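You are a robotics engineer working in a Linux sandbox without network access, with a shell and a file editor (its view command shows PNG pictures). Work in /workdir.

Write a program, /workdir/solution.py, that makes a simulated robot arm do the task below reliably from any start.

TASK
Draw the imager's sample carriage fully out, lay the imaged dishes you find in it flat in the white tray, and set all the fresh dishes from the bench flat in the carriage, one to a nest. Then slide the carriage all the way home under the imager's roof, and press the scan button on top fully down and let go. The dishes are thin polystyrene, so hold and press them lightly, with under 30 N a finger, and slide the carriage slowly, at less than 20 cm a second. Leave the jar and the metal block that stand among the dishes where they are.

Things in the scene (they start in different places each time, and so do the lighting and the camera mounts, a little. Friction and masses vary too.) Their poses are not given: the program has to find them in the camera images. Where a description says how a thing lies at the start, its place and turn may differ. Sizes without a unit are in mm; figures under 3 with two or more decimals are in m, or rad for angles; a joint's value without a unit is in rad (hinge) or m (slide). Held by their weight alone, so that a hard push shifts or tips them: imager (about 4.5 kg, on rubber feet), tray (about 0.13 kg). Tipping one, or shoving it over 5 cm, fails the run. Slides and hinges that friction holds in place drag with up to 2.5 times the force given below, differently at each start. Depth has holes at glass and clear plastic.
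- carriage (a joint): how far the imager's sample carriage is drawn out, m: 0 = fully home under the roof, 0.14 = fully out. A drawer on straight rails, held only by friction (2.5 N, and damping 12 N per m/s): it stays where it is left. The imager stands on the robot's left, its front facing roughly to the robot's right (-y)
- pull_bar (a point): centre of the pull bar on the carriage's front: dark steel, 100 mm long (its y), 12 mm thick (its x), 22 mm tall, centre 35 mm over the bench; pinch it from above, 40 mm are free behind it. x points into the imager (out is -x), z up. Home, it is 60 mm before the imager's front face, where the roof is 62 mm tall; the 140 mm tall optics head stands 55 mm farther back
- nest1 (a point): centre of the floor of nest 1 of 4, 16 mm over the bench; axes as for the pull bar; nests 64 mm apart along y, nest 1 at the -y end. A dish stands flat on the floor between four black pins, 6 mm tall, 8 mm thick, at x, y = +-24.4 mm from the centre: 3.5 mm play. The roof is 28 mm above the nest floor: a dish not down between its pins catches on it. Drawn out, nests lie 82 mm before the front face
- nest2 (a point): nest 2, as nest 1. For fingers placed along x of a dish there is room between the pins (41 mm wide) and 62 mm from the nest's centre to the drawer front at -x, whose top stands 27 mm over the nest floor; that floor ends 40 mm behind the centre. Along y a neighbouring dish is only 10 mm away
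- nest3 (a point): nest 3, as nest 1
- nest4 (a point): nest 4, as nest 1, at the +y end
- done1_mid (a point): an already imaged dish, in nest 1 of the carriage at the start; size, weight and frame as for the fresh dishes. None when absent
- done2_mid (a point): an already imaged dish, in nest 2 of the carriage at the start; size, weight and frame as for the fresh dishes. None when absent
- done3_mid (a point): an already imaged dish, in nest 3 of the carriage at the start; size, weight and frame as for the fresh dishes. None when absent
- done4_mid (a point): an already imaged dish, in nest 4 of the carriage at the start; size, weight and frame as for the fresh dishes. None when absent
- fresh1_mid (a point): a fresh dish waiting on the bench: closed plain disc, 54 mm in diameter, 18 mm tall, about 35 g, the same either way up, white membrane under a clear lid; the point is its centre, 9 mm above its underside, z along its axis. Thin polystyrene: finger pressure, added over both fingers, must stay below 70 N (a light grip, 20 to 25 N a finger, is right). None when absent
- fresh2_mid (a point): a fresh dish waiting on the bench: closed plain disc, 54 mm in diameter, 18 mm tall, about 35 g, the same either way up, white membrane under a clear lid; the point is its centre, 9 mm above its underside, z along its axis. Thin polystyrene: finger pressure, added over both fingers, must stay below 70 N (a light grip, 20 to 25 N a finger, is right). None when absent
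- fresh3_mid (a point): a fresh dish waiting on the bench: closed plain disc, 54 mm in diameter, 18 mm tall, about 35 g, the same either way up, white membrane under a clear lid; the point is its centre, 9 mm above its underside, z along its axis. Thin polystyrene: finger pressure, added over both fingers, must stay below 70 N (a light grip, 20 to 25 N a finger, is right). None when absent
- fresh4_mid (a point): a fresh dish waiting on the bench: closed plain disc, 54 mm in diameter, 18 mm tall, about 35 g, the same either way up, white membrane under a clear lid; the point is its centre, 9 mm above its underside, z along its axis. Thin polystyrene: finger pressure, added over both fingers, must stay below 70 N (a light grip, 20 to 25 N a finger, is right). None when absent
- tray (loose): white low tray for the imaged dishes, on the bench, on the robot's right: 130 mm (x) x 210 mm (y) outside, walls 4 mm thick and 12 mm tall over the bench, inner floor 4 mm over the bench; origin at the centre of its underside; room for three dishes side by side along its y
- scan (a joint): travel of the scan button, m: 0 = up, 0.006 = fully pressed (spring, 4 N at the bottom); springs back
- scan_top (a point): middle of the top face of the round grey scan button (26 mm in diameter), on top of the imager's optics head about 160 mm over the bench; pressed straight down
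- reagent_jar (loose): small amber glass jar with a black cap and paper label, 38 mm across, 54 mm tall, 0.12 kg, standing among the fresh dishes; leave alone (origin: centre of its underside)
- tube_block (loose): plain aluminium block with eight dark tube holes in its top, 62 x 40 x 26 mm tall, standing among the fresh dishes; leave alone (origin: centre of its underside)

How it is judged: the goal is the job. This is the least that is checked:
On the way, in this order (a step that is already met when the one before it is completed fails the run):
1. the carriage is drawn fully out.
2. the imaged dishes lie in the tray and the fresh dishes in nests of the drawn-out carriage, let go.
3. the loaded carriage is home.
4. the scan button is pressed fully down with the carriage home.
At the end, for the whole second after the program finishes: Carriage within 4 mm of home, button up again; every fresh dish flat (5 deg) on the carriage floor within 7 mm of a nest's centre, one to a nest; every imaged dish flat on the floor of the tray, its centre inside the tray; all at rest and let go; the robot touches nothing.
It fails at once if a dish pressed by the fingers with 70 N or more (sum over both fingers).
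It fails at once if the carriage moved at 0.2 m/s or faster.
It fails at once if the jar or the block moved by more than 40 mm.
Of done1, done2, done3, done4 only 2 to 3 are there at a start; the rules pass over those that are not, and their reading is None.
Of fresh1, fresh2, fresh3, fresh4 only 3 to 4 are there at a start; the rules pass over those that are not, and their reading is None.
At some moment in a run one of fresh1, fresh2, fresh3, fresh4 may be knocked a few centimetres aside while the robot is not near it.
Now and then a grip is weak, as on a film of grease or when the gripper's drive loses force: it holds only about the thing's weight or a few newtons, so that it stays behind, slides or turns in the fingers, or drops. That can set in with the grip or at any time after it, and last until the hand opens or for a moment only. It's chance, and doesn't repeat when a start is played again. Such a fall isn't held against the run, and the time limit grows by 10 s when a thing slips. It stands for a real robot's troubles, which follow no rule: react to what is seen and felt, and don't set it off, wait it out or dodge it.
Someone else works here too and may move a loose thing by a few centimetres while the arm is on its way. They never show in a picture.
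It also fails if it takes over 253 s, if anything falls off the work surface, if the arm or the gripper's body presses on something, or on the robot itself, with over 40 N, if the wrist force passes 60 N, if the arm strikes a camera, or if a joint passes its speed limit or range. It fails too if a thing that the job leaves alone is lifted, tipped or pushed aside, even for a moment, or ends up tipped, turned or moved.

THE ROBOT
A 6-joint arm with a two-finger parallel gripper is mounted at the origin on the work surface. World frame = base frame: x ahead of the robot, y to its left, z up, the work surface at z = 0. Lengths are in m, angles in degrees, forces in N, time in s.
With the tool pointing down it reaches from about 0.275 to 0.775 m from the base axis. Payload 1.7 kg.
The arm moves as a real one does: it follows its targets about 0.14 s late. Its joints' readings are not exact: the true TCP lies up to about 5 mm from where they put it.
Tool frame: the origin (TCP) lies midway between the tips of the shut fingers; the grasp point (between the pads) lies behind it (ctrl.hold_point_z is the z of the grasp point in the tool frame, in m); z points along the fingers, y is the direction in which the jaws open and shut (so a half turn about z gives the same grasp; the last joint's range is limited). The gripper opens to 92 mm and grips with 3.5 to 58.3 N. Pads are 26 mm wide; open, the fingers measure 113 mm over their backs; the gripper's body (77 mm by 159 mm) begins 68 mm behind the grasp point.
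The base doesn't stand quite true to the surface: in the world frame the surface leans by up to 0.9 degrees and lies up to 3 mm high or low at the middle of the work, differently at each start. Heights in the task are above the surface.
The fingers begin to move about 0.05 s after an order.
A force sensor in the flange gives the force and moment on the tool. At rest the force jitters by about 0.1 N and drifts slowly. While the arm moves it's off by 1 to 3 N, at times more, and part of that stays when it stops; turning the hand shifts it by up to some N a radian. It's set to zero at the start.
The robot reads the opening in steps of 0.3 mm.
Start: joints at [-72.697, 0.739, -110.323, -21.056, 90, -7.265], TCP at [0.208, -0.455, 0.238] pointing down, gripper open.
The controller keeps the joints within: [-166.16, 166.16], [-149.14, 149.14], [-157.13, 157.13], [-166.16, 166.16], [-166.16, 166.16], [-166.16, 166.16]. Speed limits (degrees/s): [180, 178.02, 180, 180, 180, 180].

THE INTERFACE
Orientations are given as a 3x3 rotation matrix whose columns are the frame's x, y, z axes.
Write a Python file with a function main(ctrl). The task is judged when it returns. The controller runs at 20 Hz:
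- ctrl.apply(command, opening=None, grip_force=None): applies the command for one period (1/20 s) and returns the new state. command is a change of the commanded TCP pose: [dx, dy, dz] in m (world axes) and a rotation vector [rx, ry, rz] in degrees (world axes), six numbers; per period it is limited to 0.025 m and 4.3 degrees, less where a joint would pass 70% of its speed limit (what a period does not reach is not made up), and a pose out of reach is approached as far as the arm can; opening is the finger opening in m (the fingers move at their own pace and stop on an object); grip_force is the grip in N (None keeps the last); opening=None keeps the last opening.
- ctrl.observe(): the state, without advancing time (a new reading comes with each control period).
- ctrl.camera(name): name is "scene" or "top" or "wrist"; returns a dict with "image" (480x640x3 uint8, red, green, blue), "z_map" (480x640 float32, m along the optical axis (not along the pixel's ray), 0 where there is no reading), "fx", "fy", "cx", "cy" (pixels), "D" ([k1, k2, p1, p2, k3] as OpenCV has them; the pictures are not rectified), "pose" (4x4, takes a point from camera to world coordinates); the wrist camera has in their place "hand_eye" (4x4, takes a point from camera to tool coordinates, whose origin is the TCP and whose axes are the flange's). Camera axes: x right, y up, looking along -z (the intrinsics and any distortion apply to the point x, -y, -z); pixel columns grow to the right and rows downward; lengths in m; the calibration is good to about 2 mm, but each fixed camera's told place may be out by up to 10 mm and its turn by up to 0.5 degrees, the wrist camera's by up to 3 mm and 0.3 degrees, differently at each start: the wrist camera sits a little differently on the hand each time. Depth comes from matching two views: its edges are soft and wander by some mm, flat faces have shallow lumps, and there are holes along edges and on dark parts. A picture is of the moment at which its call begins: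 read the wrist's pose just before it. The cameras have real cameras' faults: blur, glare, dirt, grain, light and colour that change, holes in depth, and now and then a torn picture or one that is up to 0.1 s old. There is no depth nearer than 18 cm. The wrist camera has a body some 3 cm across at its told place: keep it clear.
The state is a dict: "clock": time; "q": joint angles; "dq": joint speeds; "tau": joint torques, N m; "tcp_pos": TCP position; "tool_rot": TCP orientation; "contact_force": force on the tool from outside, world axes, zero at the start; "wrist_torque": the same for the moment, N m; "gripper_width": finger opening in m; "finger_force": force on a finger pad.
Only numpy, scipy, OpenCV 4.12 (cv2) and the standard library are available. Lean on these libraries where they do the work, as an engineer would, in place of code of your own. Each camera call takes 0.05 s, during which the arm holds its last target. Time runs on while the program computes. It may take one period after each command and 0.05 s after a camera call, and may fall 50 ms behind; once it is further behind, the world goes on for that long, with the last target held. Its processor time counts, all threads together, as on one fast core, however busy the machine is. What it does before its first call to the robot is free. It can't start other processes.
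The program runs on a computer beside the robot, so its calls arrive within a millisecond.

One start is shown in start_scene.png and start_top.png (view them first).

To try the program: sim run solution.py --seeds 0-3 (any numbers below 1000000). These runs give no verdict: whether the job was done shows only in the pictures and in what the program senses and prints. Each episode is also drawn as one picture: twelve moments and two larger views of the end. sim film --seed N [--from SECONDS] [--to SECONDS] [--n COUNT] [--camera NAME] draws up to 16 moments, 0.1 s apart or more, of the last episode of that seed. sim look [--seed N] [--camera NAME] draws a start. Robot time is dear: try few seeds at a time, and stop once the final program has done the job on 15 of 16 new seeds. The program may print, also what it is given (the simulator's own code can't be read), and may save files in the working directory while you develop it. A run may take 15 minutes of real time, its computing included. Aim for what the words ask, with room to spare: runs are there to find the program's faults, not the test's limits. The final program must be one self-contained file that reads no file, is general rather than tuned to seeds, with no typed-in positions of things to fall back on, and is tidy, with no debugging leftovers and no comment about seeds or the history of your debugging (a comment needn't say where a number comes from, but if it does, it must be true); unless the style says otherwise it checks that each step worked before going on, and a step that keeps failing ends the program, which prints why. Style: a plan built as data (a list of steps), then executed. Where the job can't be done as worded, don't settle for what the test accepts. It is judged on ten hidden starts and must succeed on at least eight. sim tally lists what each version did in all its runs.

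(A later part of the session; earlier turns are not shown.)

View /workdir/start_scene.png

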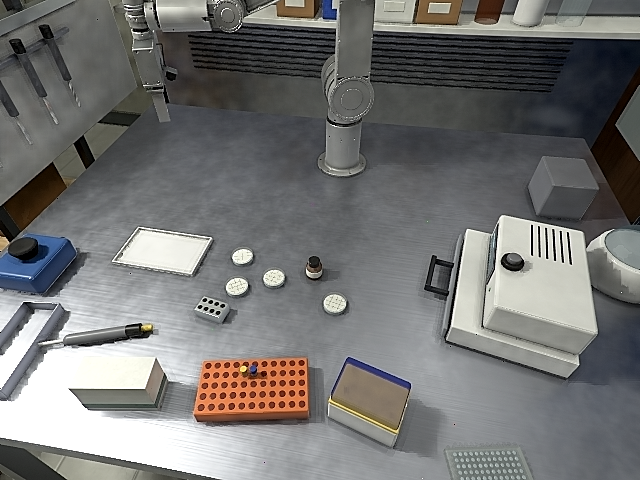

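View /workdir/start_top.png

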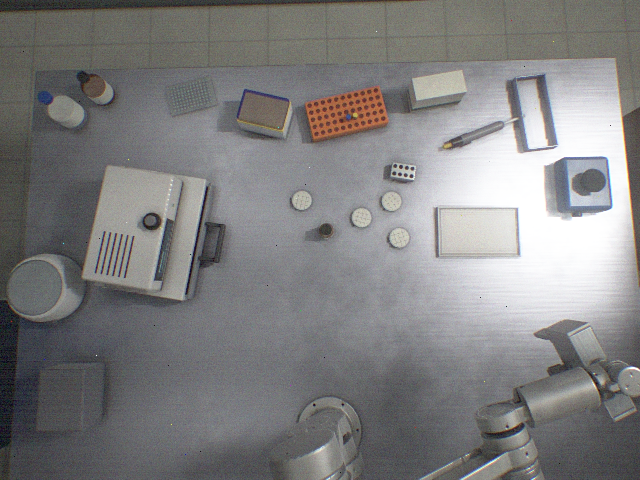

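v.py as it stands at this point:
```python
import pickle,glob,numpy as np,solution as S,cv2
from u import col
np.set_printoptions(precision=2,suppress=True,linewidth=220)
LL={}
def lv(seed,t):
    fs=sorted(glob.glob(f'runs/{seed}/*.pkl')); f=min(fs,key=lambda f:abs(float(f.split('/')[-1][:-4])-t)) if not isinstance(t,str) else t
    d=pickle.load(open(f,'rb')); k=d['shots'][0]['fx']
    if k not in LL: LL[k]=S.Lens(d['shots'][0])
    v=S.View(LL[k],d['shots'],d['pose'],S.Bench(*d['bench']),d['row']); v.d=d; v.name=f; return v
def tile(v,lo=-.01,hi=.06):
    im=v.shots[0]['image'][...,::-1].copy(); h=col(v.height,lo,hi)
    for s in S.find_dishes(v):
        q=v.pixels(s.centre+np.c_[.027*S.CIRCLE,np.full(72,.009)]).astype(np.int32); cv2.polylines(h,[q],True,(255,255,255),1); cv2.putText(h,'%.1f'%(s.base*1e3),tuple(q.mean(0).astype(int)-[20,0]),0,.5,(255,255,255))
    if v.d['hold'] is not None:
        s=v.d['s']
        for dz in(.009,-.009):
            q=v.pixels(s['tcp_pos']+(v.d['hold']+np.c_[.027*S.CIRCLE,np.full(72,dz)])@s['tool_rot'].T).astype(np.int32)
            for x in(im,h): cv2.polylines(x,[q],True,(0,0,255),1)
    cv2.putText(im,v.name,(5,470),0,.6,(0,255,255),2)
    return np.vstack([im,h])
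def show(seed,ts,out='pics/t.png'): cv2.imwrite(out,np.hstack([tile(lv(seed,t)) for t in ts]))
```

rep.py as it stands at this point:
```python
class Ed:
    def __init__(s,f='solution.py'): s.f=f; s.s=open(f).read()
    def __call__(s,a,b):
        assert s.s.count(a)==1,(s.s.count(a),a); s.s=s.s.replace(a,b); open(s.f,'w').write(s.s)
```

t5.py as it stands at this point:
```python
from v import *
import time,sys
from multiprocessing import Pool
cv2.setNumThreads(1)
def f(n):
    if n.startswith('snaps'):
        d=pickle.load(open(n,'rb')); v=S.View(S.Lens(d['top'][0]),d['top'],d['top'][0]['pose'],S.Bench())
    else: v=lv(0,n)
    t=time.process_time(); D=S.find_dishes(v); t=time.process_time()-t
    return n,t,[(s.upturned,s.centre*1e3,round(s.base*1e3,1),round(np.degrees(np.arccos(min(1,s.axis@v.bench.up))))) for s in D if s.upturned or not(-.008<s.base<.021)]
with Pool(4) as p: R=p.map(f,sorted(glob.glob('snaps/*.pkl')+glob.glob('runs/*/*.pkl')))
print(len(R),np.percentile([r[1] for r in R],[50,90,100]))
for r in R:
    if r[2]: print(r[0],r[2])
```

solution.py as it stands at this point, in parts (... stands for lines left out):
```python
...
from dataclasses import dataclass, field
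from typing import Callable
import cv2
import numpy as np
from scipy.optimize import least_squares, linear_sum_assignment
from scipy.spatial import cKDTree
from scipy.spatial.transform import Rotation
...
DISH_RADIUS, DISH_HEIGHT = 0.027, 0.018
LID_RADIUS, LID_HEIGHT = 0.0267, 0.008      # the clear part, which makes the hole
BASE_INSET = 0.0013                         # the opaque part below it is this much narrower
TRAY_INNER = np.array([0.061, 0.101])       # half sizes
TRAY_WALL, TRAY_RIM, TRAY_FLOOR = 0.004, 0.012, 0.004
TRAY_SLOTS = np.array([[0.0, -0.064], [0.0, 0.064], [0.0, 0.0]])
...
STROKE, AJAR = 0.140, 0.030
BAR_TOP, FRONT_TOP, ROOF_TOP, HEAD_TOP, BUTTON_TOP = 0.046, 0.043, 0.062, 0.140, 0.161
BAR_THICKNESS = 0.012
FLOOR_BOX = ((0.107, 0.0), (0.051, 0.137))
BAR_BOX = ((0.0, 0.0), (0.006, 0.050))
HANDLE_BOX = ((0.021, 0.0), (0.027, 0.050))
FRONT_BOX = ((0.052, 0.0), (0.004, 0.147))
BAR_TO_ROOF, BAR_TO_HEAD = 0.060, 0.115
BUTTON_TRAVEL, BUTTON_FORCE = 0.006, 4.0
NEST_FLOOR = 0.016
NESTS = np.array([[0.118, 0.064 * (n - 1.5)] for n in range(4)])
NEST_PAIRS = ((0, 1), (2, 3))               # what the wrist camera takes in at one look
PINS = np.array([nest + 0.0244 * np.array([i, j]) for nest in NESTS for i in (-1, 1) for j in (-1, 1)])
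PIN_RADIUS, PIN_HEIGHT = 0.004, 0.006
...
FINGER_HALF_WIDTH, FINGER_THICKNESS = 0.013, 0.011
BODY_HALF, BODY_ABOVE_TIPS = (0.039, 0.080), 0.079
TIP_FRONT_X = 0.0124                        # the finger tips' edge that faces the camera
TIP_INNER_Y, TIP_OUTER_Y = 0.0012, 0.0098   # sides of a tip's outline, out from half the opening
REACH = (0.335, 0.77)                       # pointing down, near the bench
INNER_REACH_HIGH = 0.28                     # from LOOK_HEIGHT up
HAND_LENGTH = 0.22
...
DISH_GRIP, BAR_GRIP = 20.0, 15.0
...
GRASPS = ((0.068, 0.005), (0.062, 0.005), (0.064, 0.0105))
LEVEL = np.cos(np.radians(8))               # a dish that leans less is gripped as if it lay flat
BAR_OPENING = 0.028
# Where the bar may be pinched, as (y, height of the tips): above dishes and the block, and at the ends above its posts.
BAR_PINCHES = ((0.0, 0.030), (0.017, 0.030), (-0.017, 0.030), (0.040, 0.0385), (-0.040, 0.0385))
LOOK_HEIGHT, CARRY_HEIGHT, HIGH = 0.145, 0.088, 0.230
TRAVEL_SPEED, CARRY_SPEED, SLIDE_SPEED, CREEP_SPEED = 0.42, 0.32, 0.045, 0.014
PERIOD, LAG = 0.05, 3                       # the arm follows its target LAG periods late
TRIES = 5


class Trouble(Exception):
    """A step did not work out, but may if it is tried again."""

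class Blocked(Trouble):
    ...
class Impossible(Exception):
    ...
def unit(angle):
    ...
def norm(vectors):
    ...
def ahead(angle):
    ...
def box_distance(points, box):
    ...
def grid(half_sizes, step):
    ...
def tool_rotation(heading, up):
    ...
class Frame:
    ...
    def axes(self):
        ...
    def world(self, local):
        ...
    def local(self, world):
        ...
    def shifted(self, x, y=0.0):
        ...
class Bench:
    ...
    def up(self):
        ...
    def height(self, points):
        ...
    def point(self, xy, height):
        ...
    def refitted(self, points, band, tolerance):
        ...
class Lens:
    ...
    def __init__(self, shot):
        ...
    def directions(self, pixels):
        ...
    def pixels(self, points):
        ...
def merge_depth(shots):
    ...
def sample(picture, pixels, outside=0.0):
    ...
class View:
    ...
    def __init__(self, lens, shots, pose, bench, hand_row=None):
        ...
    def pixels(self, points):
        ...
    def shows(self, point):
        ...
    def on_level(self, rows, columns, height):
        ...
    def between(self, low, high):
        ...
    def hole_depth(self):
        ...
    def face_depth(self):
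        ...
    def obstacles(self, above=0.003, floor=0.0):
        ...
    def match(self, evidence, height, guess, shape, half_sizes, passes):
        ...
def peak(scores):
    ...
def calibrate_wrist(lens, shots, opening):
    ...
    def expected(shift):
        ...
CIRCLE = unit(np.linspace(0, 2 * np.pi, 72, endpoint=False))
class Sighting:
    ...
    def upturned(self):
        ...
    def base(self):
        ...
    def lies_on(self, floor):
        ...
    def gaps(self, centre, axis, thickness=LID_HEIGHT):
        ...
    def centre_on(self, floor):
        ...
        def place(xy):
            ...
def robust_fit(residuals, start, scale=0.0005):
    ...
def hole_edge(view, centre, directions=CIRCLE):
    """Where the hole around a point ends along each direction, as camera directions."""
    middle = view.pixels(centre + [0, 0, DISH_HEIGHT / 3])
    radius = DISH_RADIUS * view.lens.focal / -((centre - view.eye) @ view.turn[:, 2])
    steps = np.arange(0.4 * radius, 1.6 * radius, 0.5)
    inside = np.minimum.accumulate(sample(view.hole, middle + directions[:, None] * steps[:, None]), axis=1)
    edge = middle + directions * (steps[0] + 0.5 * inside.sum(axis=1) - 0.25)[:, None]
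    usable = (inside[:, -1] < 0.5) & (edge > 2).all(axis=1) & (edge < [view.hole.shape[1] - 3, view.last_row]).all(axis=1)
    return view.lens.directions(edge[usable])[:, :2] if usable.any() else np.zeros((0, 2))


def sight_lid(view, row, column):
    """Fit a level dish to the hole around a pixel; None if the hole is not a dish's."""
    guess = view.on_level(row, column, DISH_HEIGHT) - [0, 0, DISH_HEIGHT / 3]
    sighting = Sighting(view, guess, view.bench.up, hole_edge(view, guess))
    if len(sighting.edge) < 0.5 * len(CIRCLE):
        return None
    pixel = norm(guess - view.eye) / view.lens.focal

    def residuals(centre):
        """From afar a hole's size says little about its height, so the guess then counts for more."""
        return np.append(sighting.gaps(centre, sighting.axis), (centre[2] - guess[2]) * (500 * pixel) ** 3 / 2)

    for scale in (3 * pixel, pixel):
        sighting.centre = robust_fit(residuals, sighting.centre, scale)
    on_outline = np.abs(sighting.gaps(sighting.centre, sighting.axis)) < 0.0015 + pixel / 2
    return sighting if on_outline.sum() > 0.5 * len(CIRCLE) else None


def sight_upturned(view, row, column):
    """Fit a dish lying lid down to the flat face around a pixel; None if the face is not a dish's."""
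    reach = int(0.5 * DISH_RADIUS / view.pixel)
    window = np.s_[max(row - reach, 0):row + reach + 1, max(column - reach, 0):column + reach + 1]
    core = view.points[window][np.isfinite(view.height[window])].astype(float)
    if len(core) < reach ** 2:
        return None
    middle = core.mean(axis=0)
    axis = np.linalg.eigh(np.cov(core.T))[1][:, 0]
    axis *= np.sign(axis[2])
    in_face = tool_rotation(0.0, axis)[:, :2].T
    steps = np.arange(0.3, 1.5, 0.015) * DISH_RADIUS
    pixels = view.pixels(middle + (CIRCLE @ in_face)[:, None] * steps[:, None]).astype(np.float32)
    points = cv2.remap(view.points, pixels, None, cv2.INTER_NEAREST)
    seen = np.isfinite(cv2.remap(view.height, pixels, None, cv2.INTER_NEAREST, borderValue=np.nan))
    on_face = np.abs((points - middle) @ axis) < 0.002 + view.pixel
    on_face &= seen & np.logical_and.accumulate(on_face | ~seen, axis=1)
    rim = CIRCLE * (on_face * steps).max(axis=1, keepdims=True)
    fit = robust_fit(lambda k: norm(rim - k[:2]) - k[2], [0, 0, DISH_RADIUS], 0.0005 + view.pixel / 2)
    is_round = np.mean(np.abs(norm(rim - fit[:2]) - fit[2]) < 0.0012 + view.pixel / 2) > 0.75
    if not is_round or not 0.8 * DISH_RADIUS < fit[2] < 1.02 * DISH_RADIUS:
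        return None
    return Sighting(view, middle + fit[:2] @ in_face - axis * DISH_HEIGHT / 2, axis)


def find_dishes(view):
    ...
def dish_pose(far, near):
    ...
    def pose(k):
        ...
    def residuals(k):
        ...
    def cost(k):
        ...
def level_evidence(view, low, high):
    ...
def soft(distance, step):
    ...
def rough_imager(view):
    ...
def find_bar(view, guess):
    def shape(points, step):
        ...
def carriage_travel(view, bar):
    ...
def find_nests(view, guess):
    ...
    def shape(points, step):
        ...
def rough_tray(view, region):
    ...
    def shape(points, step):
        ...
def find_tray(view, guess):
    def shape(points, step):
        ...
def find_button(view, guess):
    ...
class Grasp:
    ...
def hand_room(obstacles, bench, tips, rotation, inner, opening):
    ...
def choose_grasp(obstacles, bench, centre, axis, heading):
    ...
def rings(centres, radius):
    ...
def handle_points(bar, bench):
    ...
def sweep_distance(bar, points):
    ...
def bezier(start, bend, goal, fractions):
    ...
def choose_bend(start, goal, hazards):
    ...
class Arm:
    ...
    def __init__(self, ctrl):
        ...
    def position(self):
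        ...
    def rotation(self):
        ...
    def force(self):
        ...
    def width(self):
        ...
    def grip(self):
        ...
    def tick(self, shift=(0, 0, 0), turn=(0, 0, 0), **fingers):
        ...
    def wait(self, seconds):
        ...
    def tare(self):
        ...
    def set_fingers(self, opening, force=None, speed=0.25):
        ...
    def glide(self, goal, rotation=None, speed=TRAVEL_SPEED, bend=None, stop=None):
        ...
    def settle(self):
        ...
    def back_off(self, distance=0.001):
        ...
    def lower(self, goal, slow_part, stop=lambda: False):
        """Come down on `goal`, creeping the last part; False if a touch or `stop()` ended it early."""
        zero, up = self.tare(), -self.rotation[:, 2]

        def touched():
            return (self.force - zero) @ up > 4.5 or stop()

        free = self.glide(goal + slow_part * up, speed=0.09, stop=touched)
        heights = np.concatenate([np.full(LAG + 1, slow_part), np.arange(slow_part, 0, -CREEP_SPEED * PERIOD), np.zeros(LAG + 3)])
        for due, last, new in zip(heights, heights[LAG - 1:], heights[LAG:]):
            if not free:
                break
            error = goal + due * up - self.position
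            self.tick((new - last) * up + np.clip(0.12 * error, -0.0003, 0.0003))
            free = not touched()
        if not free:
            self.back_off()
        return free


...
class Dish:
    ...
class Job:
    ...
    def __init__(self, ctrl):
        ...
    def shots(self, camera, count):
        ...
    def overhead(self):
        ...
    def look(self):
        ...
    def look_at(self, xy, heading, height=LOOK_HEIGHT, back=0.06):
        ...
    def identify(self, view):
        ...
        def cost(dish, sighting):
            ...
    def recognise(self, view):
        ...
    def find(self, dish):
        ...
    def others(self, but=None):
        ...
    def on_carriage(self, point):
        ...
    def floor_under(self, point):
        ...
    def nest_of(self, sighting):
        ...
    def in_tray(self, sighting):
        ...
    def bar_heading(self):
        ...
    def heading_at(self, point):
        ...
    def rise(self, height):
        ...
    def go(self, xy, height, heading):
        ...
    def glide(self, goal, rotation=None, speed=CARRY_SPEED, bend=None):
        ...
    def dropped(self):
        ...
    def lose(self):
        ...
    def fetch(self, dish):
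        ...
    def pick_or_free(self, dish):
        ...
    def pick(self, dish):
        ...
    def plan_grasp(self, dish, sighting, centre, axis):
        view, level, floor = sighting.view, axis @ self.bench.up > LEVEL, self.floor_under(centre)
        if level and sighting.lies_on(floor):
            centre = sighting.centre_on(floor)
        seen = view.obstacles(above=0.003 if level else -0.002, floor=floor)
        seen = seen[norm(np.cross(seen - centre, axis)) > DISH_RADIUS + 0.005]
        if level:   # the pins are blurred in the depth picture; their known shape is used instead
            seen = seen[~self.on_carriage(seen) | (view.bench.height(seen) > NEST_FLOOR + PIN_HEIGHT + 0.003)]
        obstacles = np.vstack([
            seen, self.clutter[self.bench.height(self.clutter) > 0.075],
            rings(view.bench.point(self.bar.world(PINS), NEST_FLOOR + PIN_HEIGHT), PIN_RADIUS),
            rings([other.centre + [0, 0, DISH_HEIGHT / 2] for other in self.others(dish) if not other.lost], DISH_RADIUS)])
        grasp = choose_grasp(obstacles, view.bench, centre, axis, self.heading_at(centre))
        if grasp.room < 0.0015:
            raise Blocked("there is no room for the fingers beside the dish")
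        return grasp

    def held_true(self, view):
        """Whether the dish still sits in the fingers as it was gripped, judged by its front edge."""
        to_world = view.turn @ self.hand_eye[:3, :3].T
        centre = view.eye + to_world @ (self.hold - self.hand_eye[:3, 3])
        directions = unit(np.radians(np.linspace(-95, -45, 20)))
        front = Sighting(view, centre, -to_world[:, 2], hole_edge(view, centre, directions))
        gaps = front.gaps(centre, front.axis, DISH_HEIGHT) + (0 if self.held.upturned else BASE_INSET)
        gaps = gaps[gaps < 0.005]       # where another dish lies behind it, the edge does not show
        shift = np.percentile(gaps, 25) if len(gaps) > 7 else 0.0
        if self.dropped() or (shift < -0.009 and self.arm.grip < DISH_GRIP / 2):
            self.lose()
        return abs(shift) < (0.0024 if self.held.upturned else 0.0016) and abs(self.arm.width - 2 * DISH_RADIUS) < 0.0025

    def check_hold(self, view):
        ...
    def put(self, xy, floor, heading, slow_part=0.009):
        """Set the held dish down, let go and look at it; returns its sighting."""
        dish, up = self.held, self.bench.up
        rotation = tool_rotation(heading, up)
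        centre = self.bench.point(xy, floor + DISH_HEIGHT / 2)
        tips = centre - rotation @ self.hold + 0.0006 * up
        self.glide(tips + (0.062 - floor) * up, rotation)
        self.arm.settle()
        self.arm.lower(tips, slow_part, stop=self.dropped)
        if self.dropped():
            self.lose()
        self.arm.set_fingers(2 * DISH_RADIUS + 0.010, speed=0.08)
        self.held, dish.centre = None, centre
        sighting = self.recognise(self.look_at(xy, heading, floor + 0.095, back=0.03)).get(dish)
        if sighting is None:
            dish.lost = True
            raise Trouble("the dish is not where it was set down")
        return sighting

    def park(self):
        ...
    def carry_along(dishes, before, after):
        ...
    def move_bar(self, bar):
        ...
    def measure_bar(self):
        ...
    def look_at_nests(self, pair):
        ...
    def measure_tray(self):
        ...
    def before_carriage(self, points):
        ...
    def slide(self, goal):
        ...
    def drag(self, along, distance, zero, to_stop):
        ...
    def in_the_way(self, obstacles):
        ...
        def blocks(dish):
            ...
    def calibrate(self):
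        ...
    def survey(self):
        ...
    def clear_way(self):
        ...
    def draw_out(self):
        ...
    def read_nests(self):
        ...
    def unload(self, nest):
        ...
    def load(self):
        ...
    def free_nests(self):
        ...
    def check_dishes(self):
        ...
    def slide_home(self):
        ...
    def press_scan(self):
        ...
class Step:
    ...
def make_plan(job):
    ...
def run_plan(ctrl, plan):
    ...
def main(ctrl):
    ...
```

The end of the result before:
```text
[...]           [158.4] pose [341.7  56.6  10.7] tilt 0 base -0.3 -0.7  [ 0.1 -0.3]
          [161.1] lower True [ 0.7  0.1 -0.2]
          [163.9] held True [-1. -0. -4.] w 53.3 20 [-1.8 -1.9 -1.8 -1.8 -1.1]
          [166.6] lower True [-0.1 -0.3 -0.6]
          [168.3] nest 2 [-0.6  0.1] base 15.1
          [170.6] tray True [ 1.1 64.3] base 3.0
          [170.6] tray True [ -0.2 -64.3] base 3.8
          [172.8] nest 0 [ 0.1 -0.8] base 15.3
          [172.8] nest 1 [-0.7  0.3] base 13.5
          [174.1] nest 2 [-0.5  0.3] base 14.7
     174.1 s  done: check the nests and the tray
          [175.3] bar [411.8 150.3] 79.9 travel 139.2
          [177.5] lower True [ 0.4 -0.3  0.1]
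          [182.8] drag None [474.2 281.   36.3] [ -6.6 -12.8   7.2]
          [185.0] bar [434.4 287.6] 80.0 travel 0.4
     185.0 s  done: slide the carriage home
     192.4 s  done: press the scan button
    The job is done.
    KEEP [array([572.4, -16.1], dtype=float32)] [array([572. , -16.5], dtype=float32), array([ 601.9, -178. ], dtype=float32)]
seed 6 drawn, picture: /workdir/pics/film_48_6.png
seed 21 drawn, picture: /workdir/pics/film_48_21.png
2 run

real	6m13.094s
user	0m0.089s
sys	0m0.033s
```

```bash
cd /workdir; python3 - <<'E'
from v import *
for t in(.8,1.05,1.3,1.55):
    v=lv(6,t); print(v.name,[(s.upturned,s.centre*1e3,round(s.base*1e3,1)) for s in S.find_dishes(v)])
import inspect
src=inspect.getsource(S.sight_upturned).replace("    if not is_round","    LOG.append((round(np.mean(np.abs(norm(rim - fit[:2]) - fit[2]) < 0.0012 + view.pixel / 2),2),round(fit[2]*1e3,1),round(float(view.bench.height(middle))*1e3),round(np.std(norm(rim-fit[:2]))*1e3,1),round(view.pixel*1e3,1)))\n    if not is_round")
S.LOG=[]; exec(src,S.__dict__)
for f in sorted(glob.glob('snaps/*.pkl')):
    d=pickle.load(open(f,'rb')); S.find_dishes(S.View(S.Lens(d['top'][0]),d['top'],d['top'][0]['pose'],S.Bench()))
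for f in sorted(glob.glob('runs/[256]/*.pkl')): S.find_dishes(lv(0,f))
print([tuple(map(float,x)) for x in sorted(S.LOG,reverse=True)[:50]])
E
```

```text
runs/6/000.8.pkl [(False, array([ 704.98, -130.59,   14.55]), np.float64(2.9)), (False, array([ 429.73, -120.83,   17.08]), np.float64(2.9)), (False, array([520.38,  77.45,  15.63]), np.float64(3.1)), (False, array([ 597.58, -244.54,   15.96]), np.float64(2.9)), (False, array([770.53, 195.76,  12.88]), np.float64(3.1))]
runs/6/001.0.pkl [(False, array([ 704.97, -130.59,   14.59]), np.float64(2.9)), (False, array([ 429.73, -120.83,   17.13]), np.float64(2.9)), (False, array([520.37,  77.45,  15.65]), np.float64(3.1)), (False, array([ 597.57, -244.53,   16.01]), np.float64(2.9)), (False, array([770.53, 195.76,  12.88]), np.float64(3.1))]
runs/6/001.2.pkl [(False, array([ 704.98, -130.59,   14.56]), np.float64(2.9)), (False, array([ 429.73, -120.83,   17.1 ]), np.float64(2.9)), (False, array([520.38,  77.45,  15.63]), np.float64(3.1)), (False, array([ 597.57, -244.54,   15.98]), np.float64(2.9)), (False, array([770.54, 195.76,  12.86]), np.float64(3.1))]
runs/6/001.5.pkl [(False, array([ 705.  , -130.6 ,   14.47]), np.float64(2.9)), (False, array([ 429.73, -120.83,   17.08]), np.float64(2.9)), (False, array([520.39,  77.45,  15.54]), np.float64(3.1)), (False, array([ 597.58, -244.55,   15.93]), np.float64(2.9))]
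[(1.0, 25.4, 36.0, 0.5, 0.6), (1.0, 25.4, 22.0, 0.4, 0.7), (1.0, 25.3, 34.0, 0.5, 0.7), (1.0, 25.1, 22.0, 0.4, 0.6), (1.0, 25.1, 18.0, 0.3, 0.6), (1.0, 24.9, 22.0, 0.4, 0.6), (1.0, 24.7, 18.0, 0.6, 0.7), (0.94, 23.1, 22.0, 1.2, 2.6), (0.93, 23.3, 22.0, 1.4, 2.6), (0.9, 39.9, 34.0, 6.0, 2.6), (0.9, 39.8, 34.0, 3.3, 2.6), (0.86, 40.1, 16.0, 3.0, 0.7), (0.86, 40.1, 16.0, 3.0, 0.6), (0.85, 40.1, 16.0, 3.1, 0.7), (0.85, 40.1, 16.0, 3.1, 0.6), (0.85, 40.1, 16.0, 3.1, 0.6), (0.85, 40.1, 16.0, 3.1, 0.6), (0.85, 40.1, 16.0, 3.1, 0.6), (0.85, 40.1, 16.0, 3.1, 0.6), (0.85, 40.1, 16.0, 3.0, 0.6), (0.85, 40.1, 16.0, 3.0, 0.6), (0.85, 40.1, 16.0, 2.9, 0.6), (0.85, 40.0, 16.0, 3.1, 0.7), (0.85, 40.0, 16.0, 3.0, 0.7), (0.85, 40.0, 16.0, 3.0, 0.6), (0.83, 40.1, 16.0, 3.1, 0.6), (0.83, 40.1, 16.0, 3.0, 0.6), (0.83, 40.0, 16.0, 3.0, 0.7), (0.82, 40.0, 16.0, 3.1, 0.6), (0.82, 40.0, 16.0, 3.1, 0.6), (0.82, 40.0, 16.0, 3.0, 0.7), (0.82, 40.0, 16.0, 3.0, 0.6), (0.82, 39.9, 34.0, 9.3, 2.6), (0.81, 40.1, 16.0, 3.0, 0.6), (0.81, 40.0, 16.0, 3.1, 0.6), (0.81, 40.0, 16.0, 3.0, 0.6), (0.81, 39.6, 35.0, 5.3, 2.6), (0.81, 20.5, 61.0, 2.6, 0.6), (0.81, 20.5, 61.0, 2.5, 0.6), (0.79, 40.1, 16.0, 3.0, 0.6), (0.79, 40.0, 16.0, 3.2, 0.6), (0.79, 40.0, 16.0, 3.2, 0.6), (0.79, 40.0, 16.0, 3.1, 0.6), (0.79, 40.0, 16.0, 3.1, 0.6), (0.79, 40.0, 16.0, 3.0, 0.6), (0.78, 58.8, 17.0, 3.8, 0.7), (0.78, 40.1, 15.0, 7.1, 0.7), (0.78, 40.0, 16.0, 3.2, 0.7), (0.78, 40.0, 16.0, 3.1, 0.6), (0.76, 40.1, 15.0, 7.0, 0.7)]
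```

```bash
cd /workdir; cp solution.py old.py; python3 - <<'E'
from rep import Ed
rep=Ed()
rep('''    usable = (inside[:, -1] < 0.5) & (edge > 2).all(axis=1) & (edge < [view.hole.shape[1] - 3, view.last_row]).all(axis=1)
''','''    usable = (edge > 2).all(axis=1) & (edge < [view.hole.shape[1] - 3, view.last_row]).all(axis=1)
''')
rep('''    on_outline = np.abs(sighting.gaps(sighting.centre, sighting.axis)) < 0.0015 + pixel / 2
    return sighting if on_outline.sum() > 0.5 * len(CIRCLE) else None
''','''    gaps = sighting.gaps(sighting.centre, sighting.axis)
    is_round = (np.abs(gaps) < 0.0015 + pixel / 2).sum() > 0.5 * len(CIRCLE)
    return sighting if is_round and np.mean(gaps > 0.005) < 0.27 else None
''')
rep("view.pixel / 2) > 0.75","view.pixel / 2) > 0.8")
rep("not 0.8 * DISH_RADIUS < fit[2]","not 0.82 * DISH_RADIUS < fit[2]")
rep('''        seen = view.obstacles(above=0.003 if level''','''        if self.covered(dish, centre):
            raise Blocked("something lies over the dish")
        seen = view.obstacles(above=0.003 if level''')
rep('''    def held_true(self, view):''','''    def covered(self, dish, centre):
        """Whether the handle or another dish would stop a dish from being lifted."""
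        under_handle = (self.bench.height(centre) < DISH_HEIGHT * 0.75
                        and box_distance(self.bar.local(centre), HANDLE_BOX) < DISH_RADIUS - 0.001)
        return under_handle or any(
            not other.lost and other.centre[2] > centre[2] + 0.006 and norm((other.centre - centre)[:2]) < 1.8 * DISH_RADIUS
            for other in self.others(dish))

    def held_true(self, view):''')
rep("PERIOD, LAG = 0.05, 3                       # the arm follows its target LAG periods late","PERIOD, LAG = 0.05, 4                       # when creeping, the arm is LAG periods behind its target")
rep("np.zeros(LAG + 3)","np.zeros(LAG + 2)")
rep("+ 0.0006 * up","+ 0.0008 * up")
E
cat > t6.py <<'E'
from v import *
import old
from multiprocessing import Pool
cv2.setNumThreads(1)
S.REACH=old.REACH=(.335,1.0)
def f(n):
    if n.startswith('snaps'):
        d=pickle.load(open(n,'rb')); v=S.View(S.Lens(d['top'][0]),d['top'],d['top'][0]['pose'],S.Bench())
    else: v=lv(0,n)
    A,B=old.find_dishes(v),S.find_dishes(v)
    g=lambda X,Y:[(s.centre*1e3).round(0).tolist()+[round(s.base*1e3)] for s in X if all(S.norm(s.centre-o.centre)>.003 for o in Y)]
    return n,g(A,B),g(B,A),[(s.centre*1e3).round(0).tolist() for s in B if S.norm(s.centre[:2])>.76]
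with Pool(4) as p: R=p.map(f,sorted(glob.glob('snaps/*.pkl')+glob.glob('runs/*/*.pkl')))
print(len(R))
for r in R:
    if r[1] or r[2] or r[3]: print(r[0],'gone',r[1],'new',r[2],'far',r[3])
E
OPENBLAS_NUM_THREADS=1 python3 t6.py
```

```text
511
runs/19/000.6.pkl gone [[613.0, -651.0, 61.0, 68]] new [] far []
runs/2/125.2.pkl gone [] new [] far [[608.0, -658.0, 74.0]]
runs/3/006.8.pkl gone [] new [[469.0, 438.0, 74.0, 66]] far []
runs/6/000.8.pkl gone [[771.0, 196.0, 13.0, 3]] new [] far []
runs/6/001.0.pkl gone [[771.0, 196.0, 13.0, 3]] new [] far []
runs/6/001.2.pkl gone [[771.0, 196.0, 13.0, 3]] new [] far []
runs/8/000.6.pkl gone [[599.0, -662.0, 82.0, 66]] new [] far []
runs/9/000.6.pkl gone [] new [] far [[608.0, -654.0, 81.0]]
runs/9/150.4.pkl gone [] new [] far [[608.0, -654.0, 81.0]]
snaps/0.pkl gone [] new [] far [[600.0, -656.0, 82.0]]
snaps/10.pkl gone [] new [] far [[598.0, -661.0, 65.0]]
snaps/11.pkl gone [] new [] far [[589.0, -658.0, 81.0]]
snaps/12.pkl gone [[597.0, -653.0, 82.0, 69]] new [] far []
snaps/13.pkl gone [] new [] far [[607.0, -653.0, 79.0]]
snaps/19.pkl gone [[612.0, -650.0, 61.0, 68]] new [] far []
snaps/20.pkl gone [] new [] far [[598.0, -665.0, 97.0]]
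snaps/23.pkl gone [] new [] far [[594.0, -666.0, 86.0]]
snaps/24.pkl gone [] new [] far [[594.0, -645.0, 69.0]]
snaps/6.pkl gone [[771.0, 196.0, 13.0, 3]] new [] far []
snaps/9.pkl gone [] new [] far [[609.0, -655.0, 80.0]]
```

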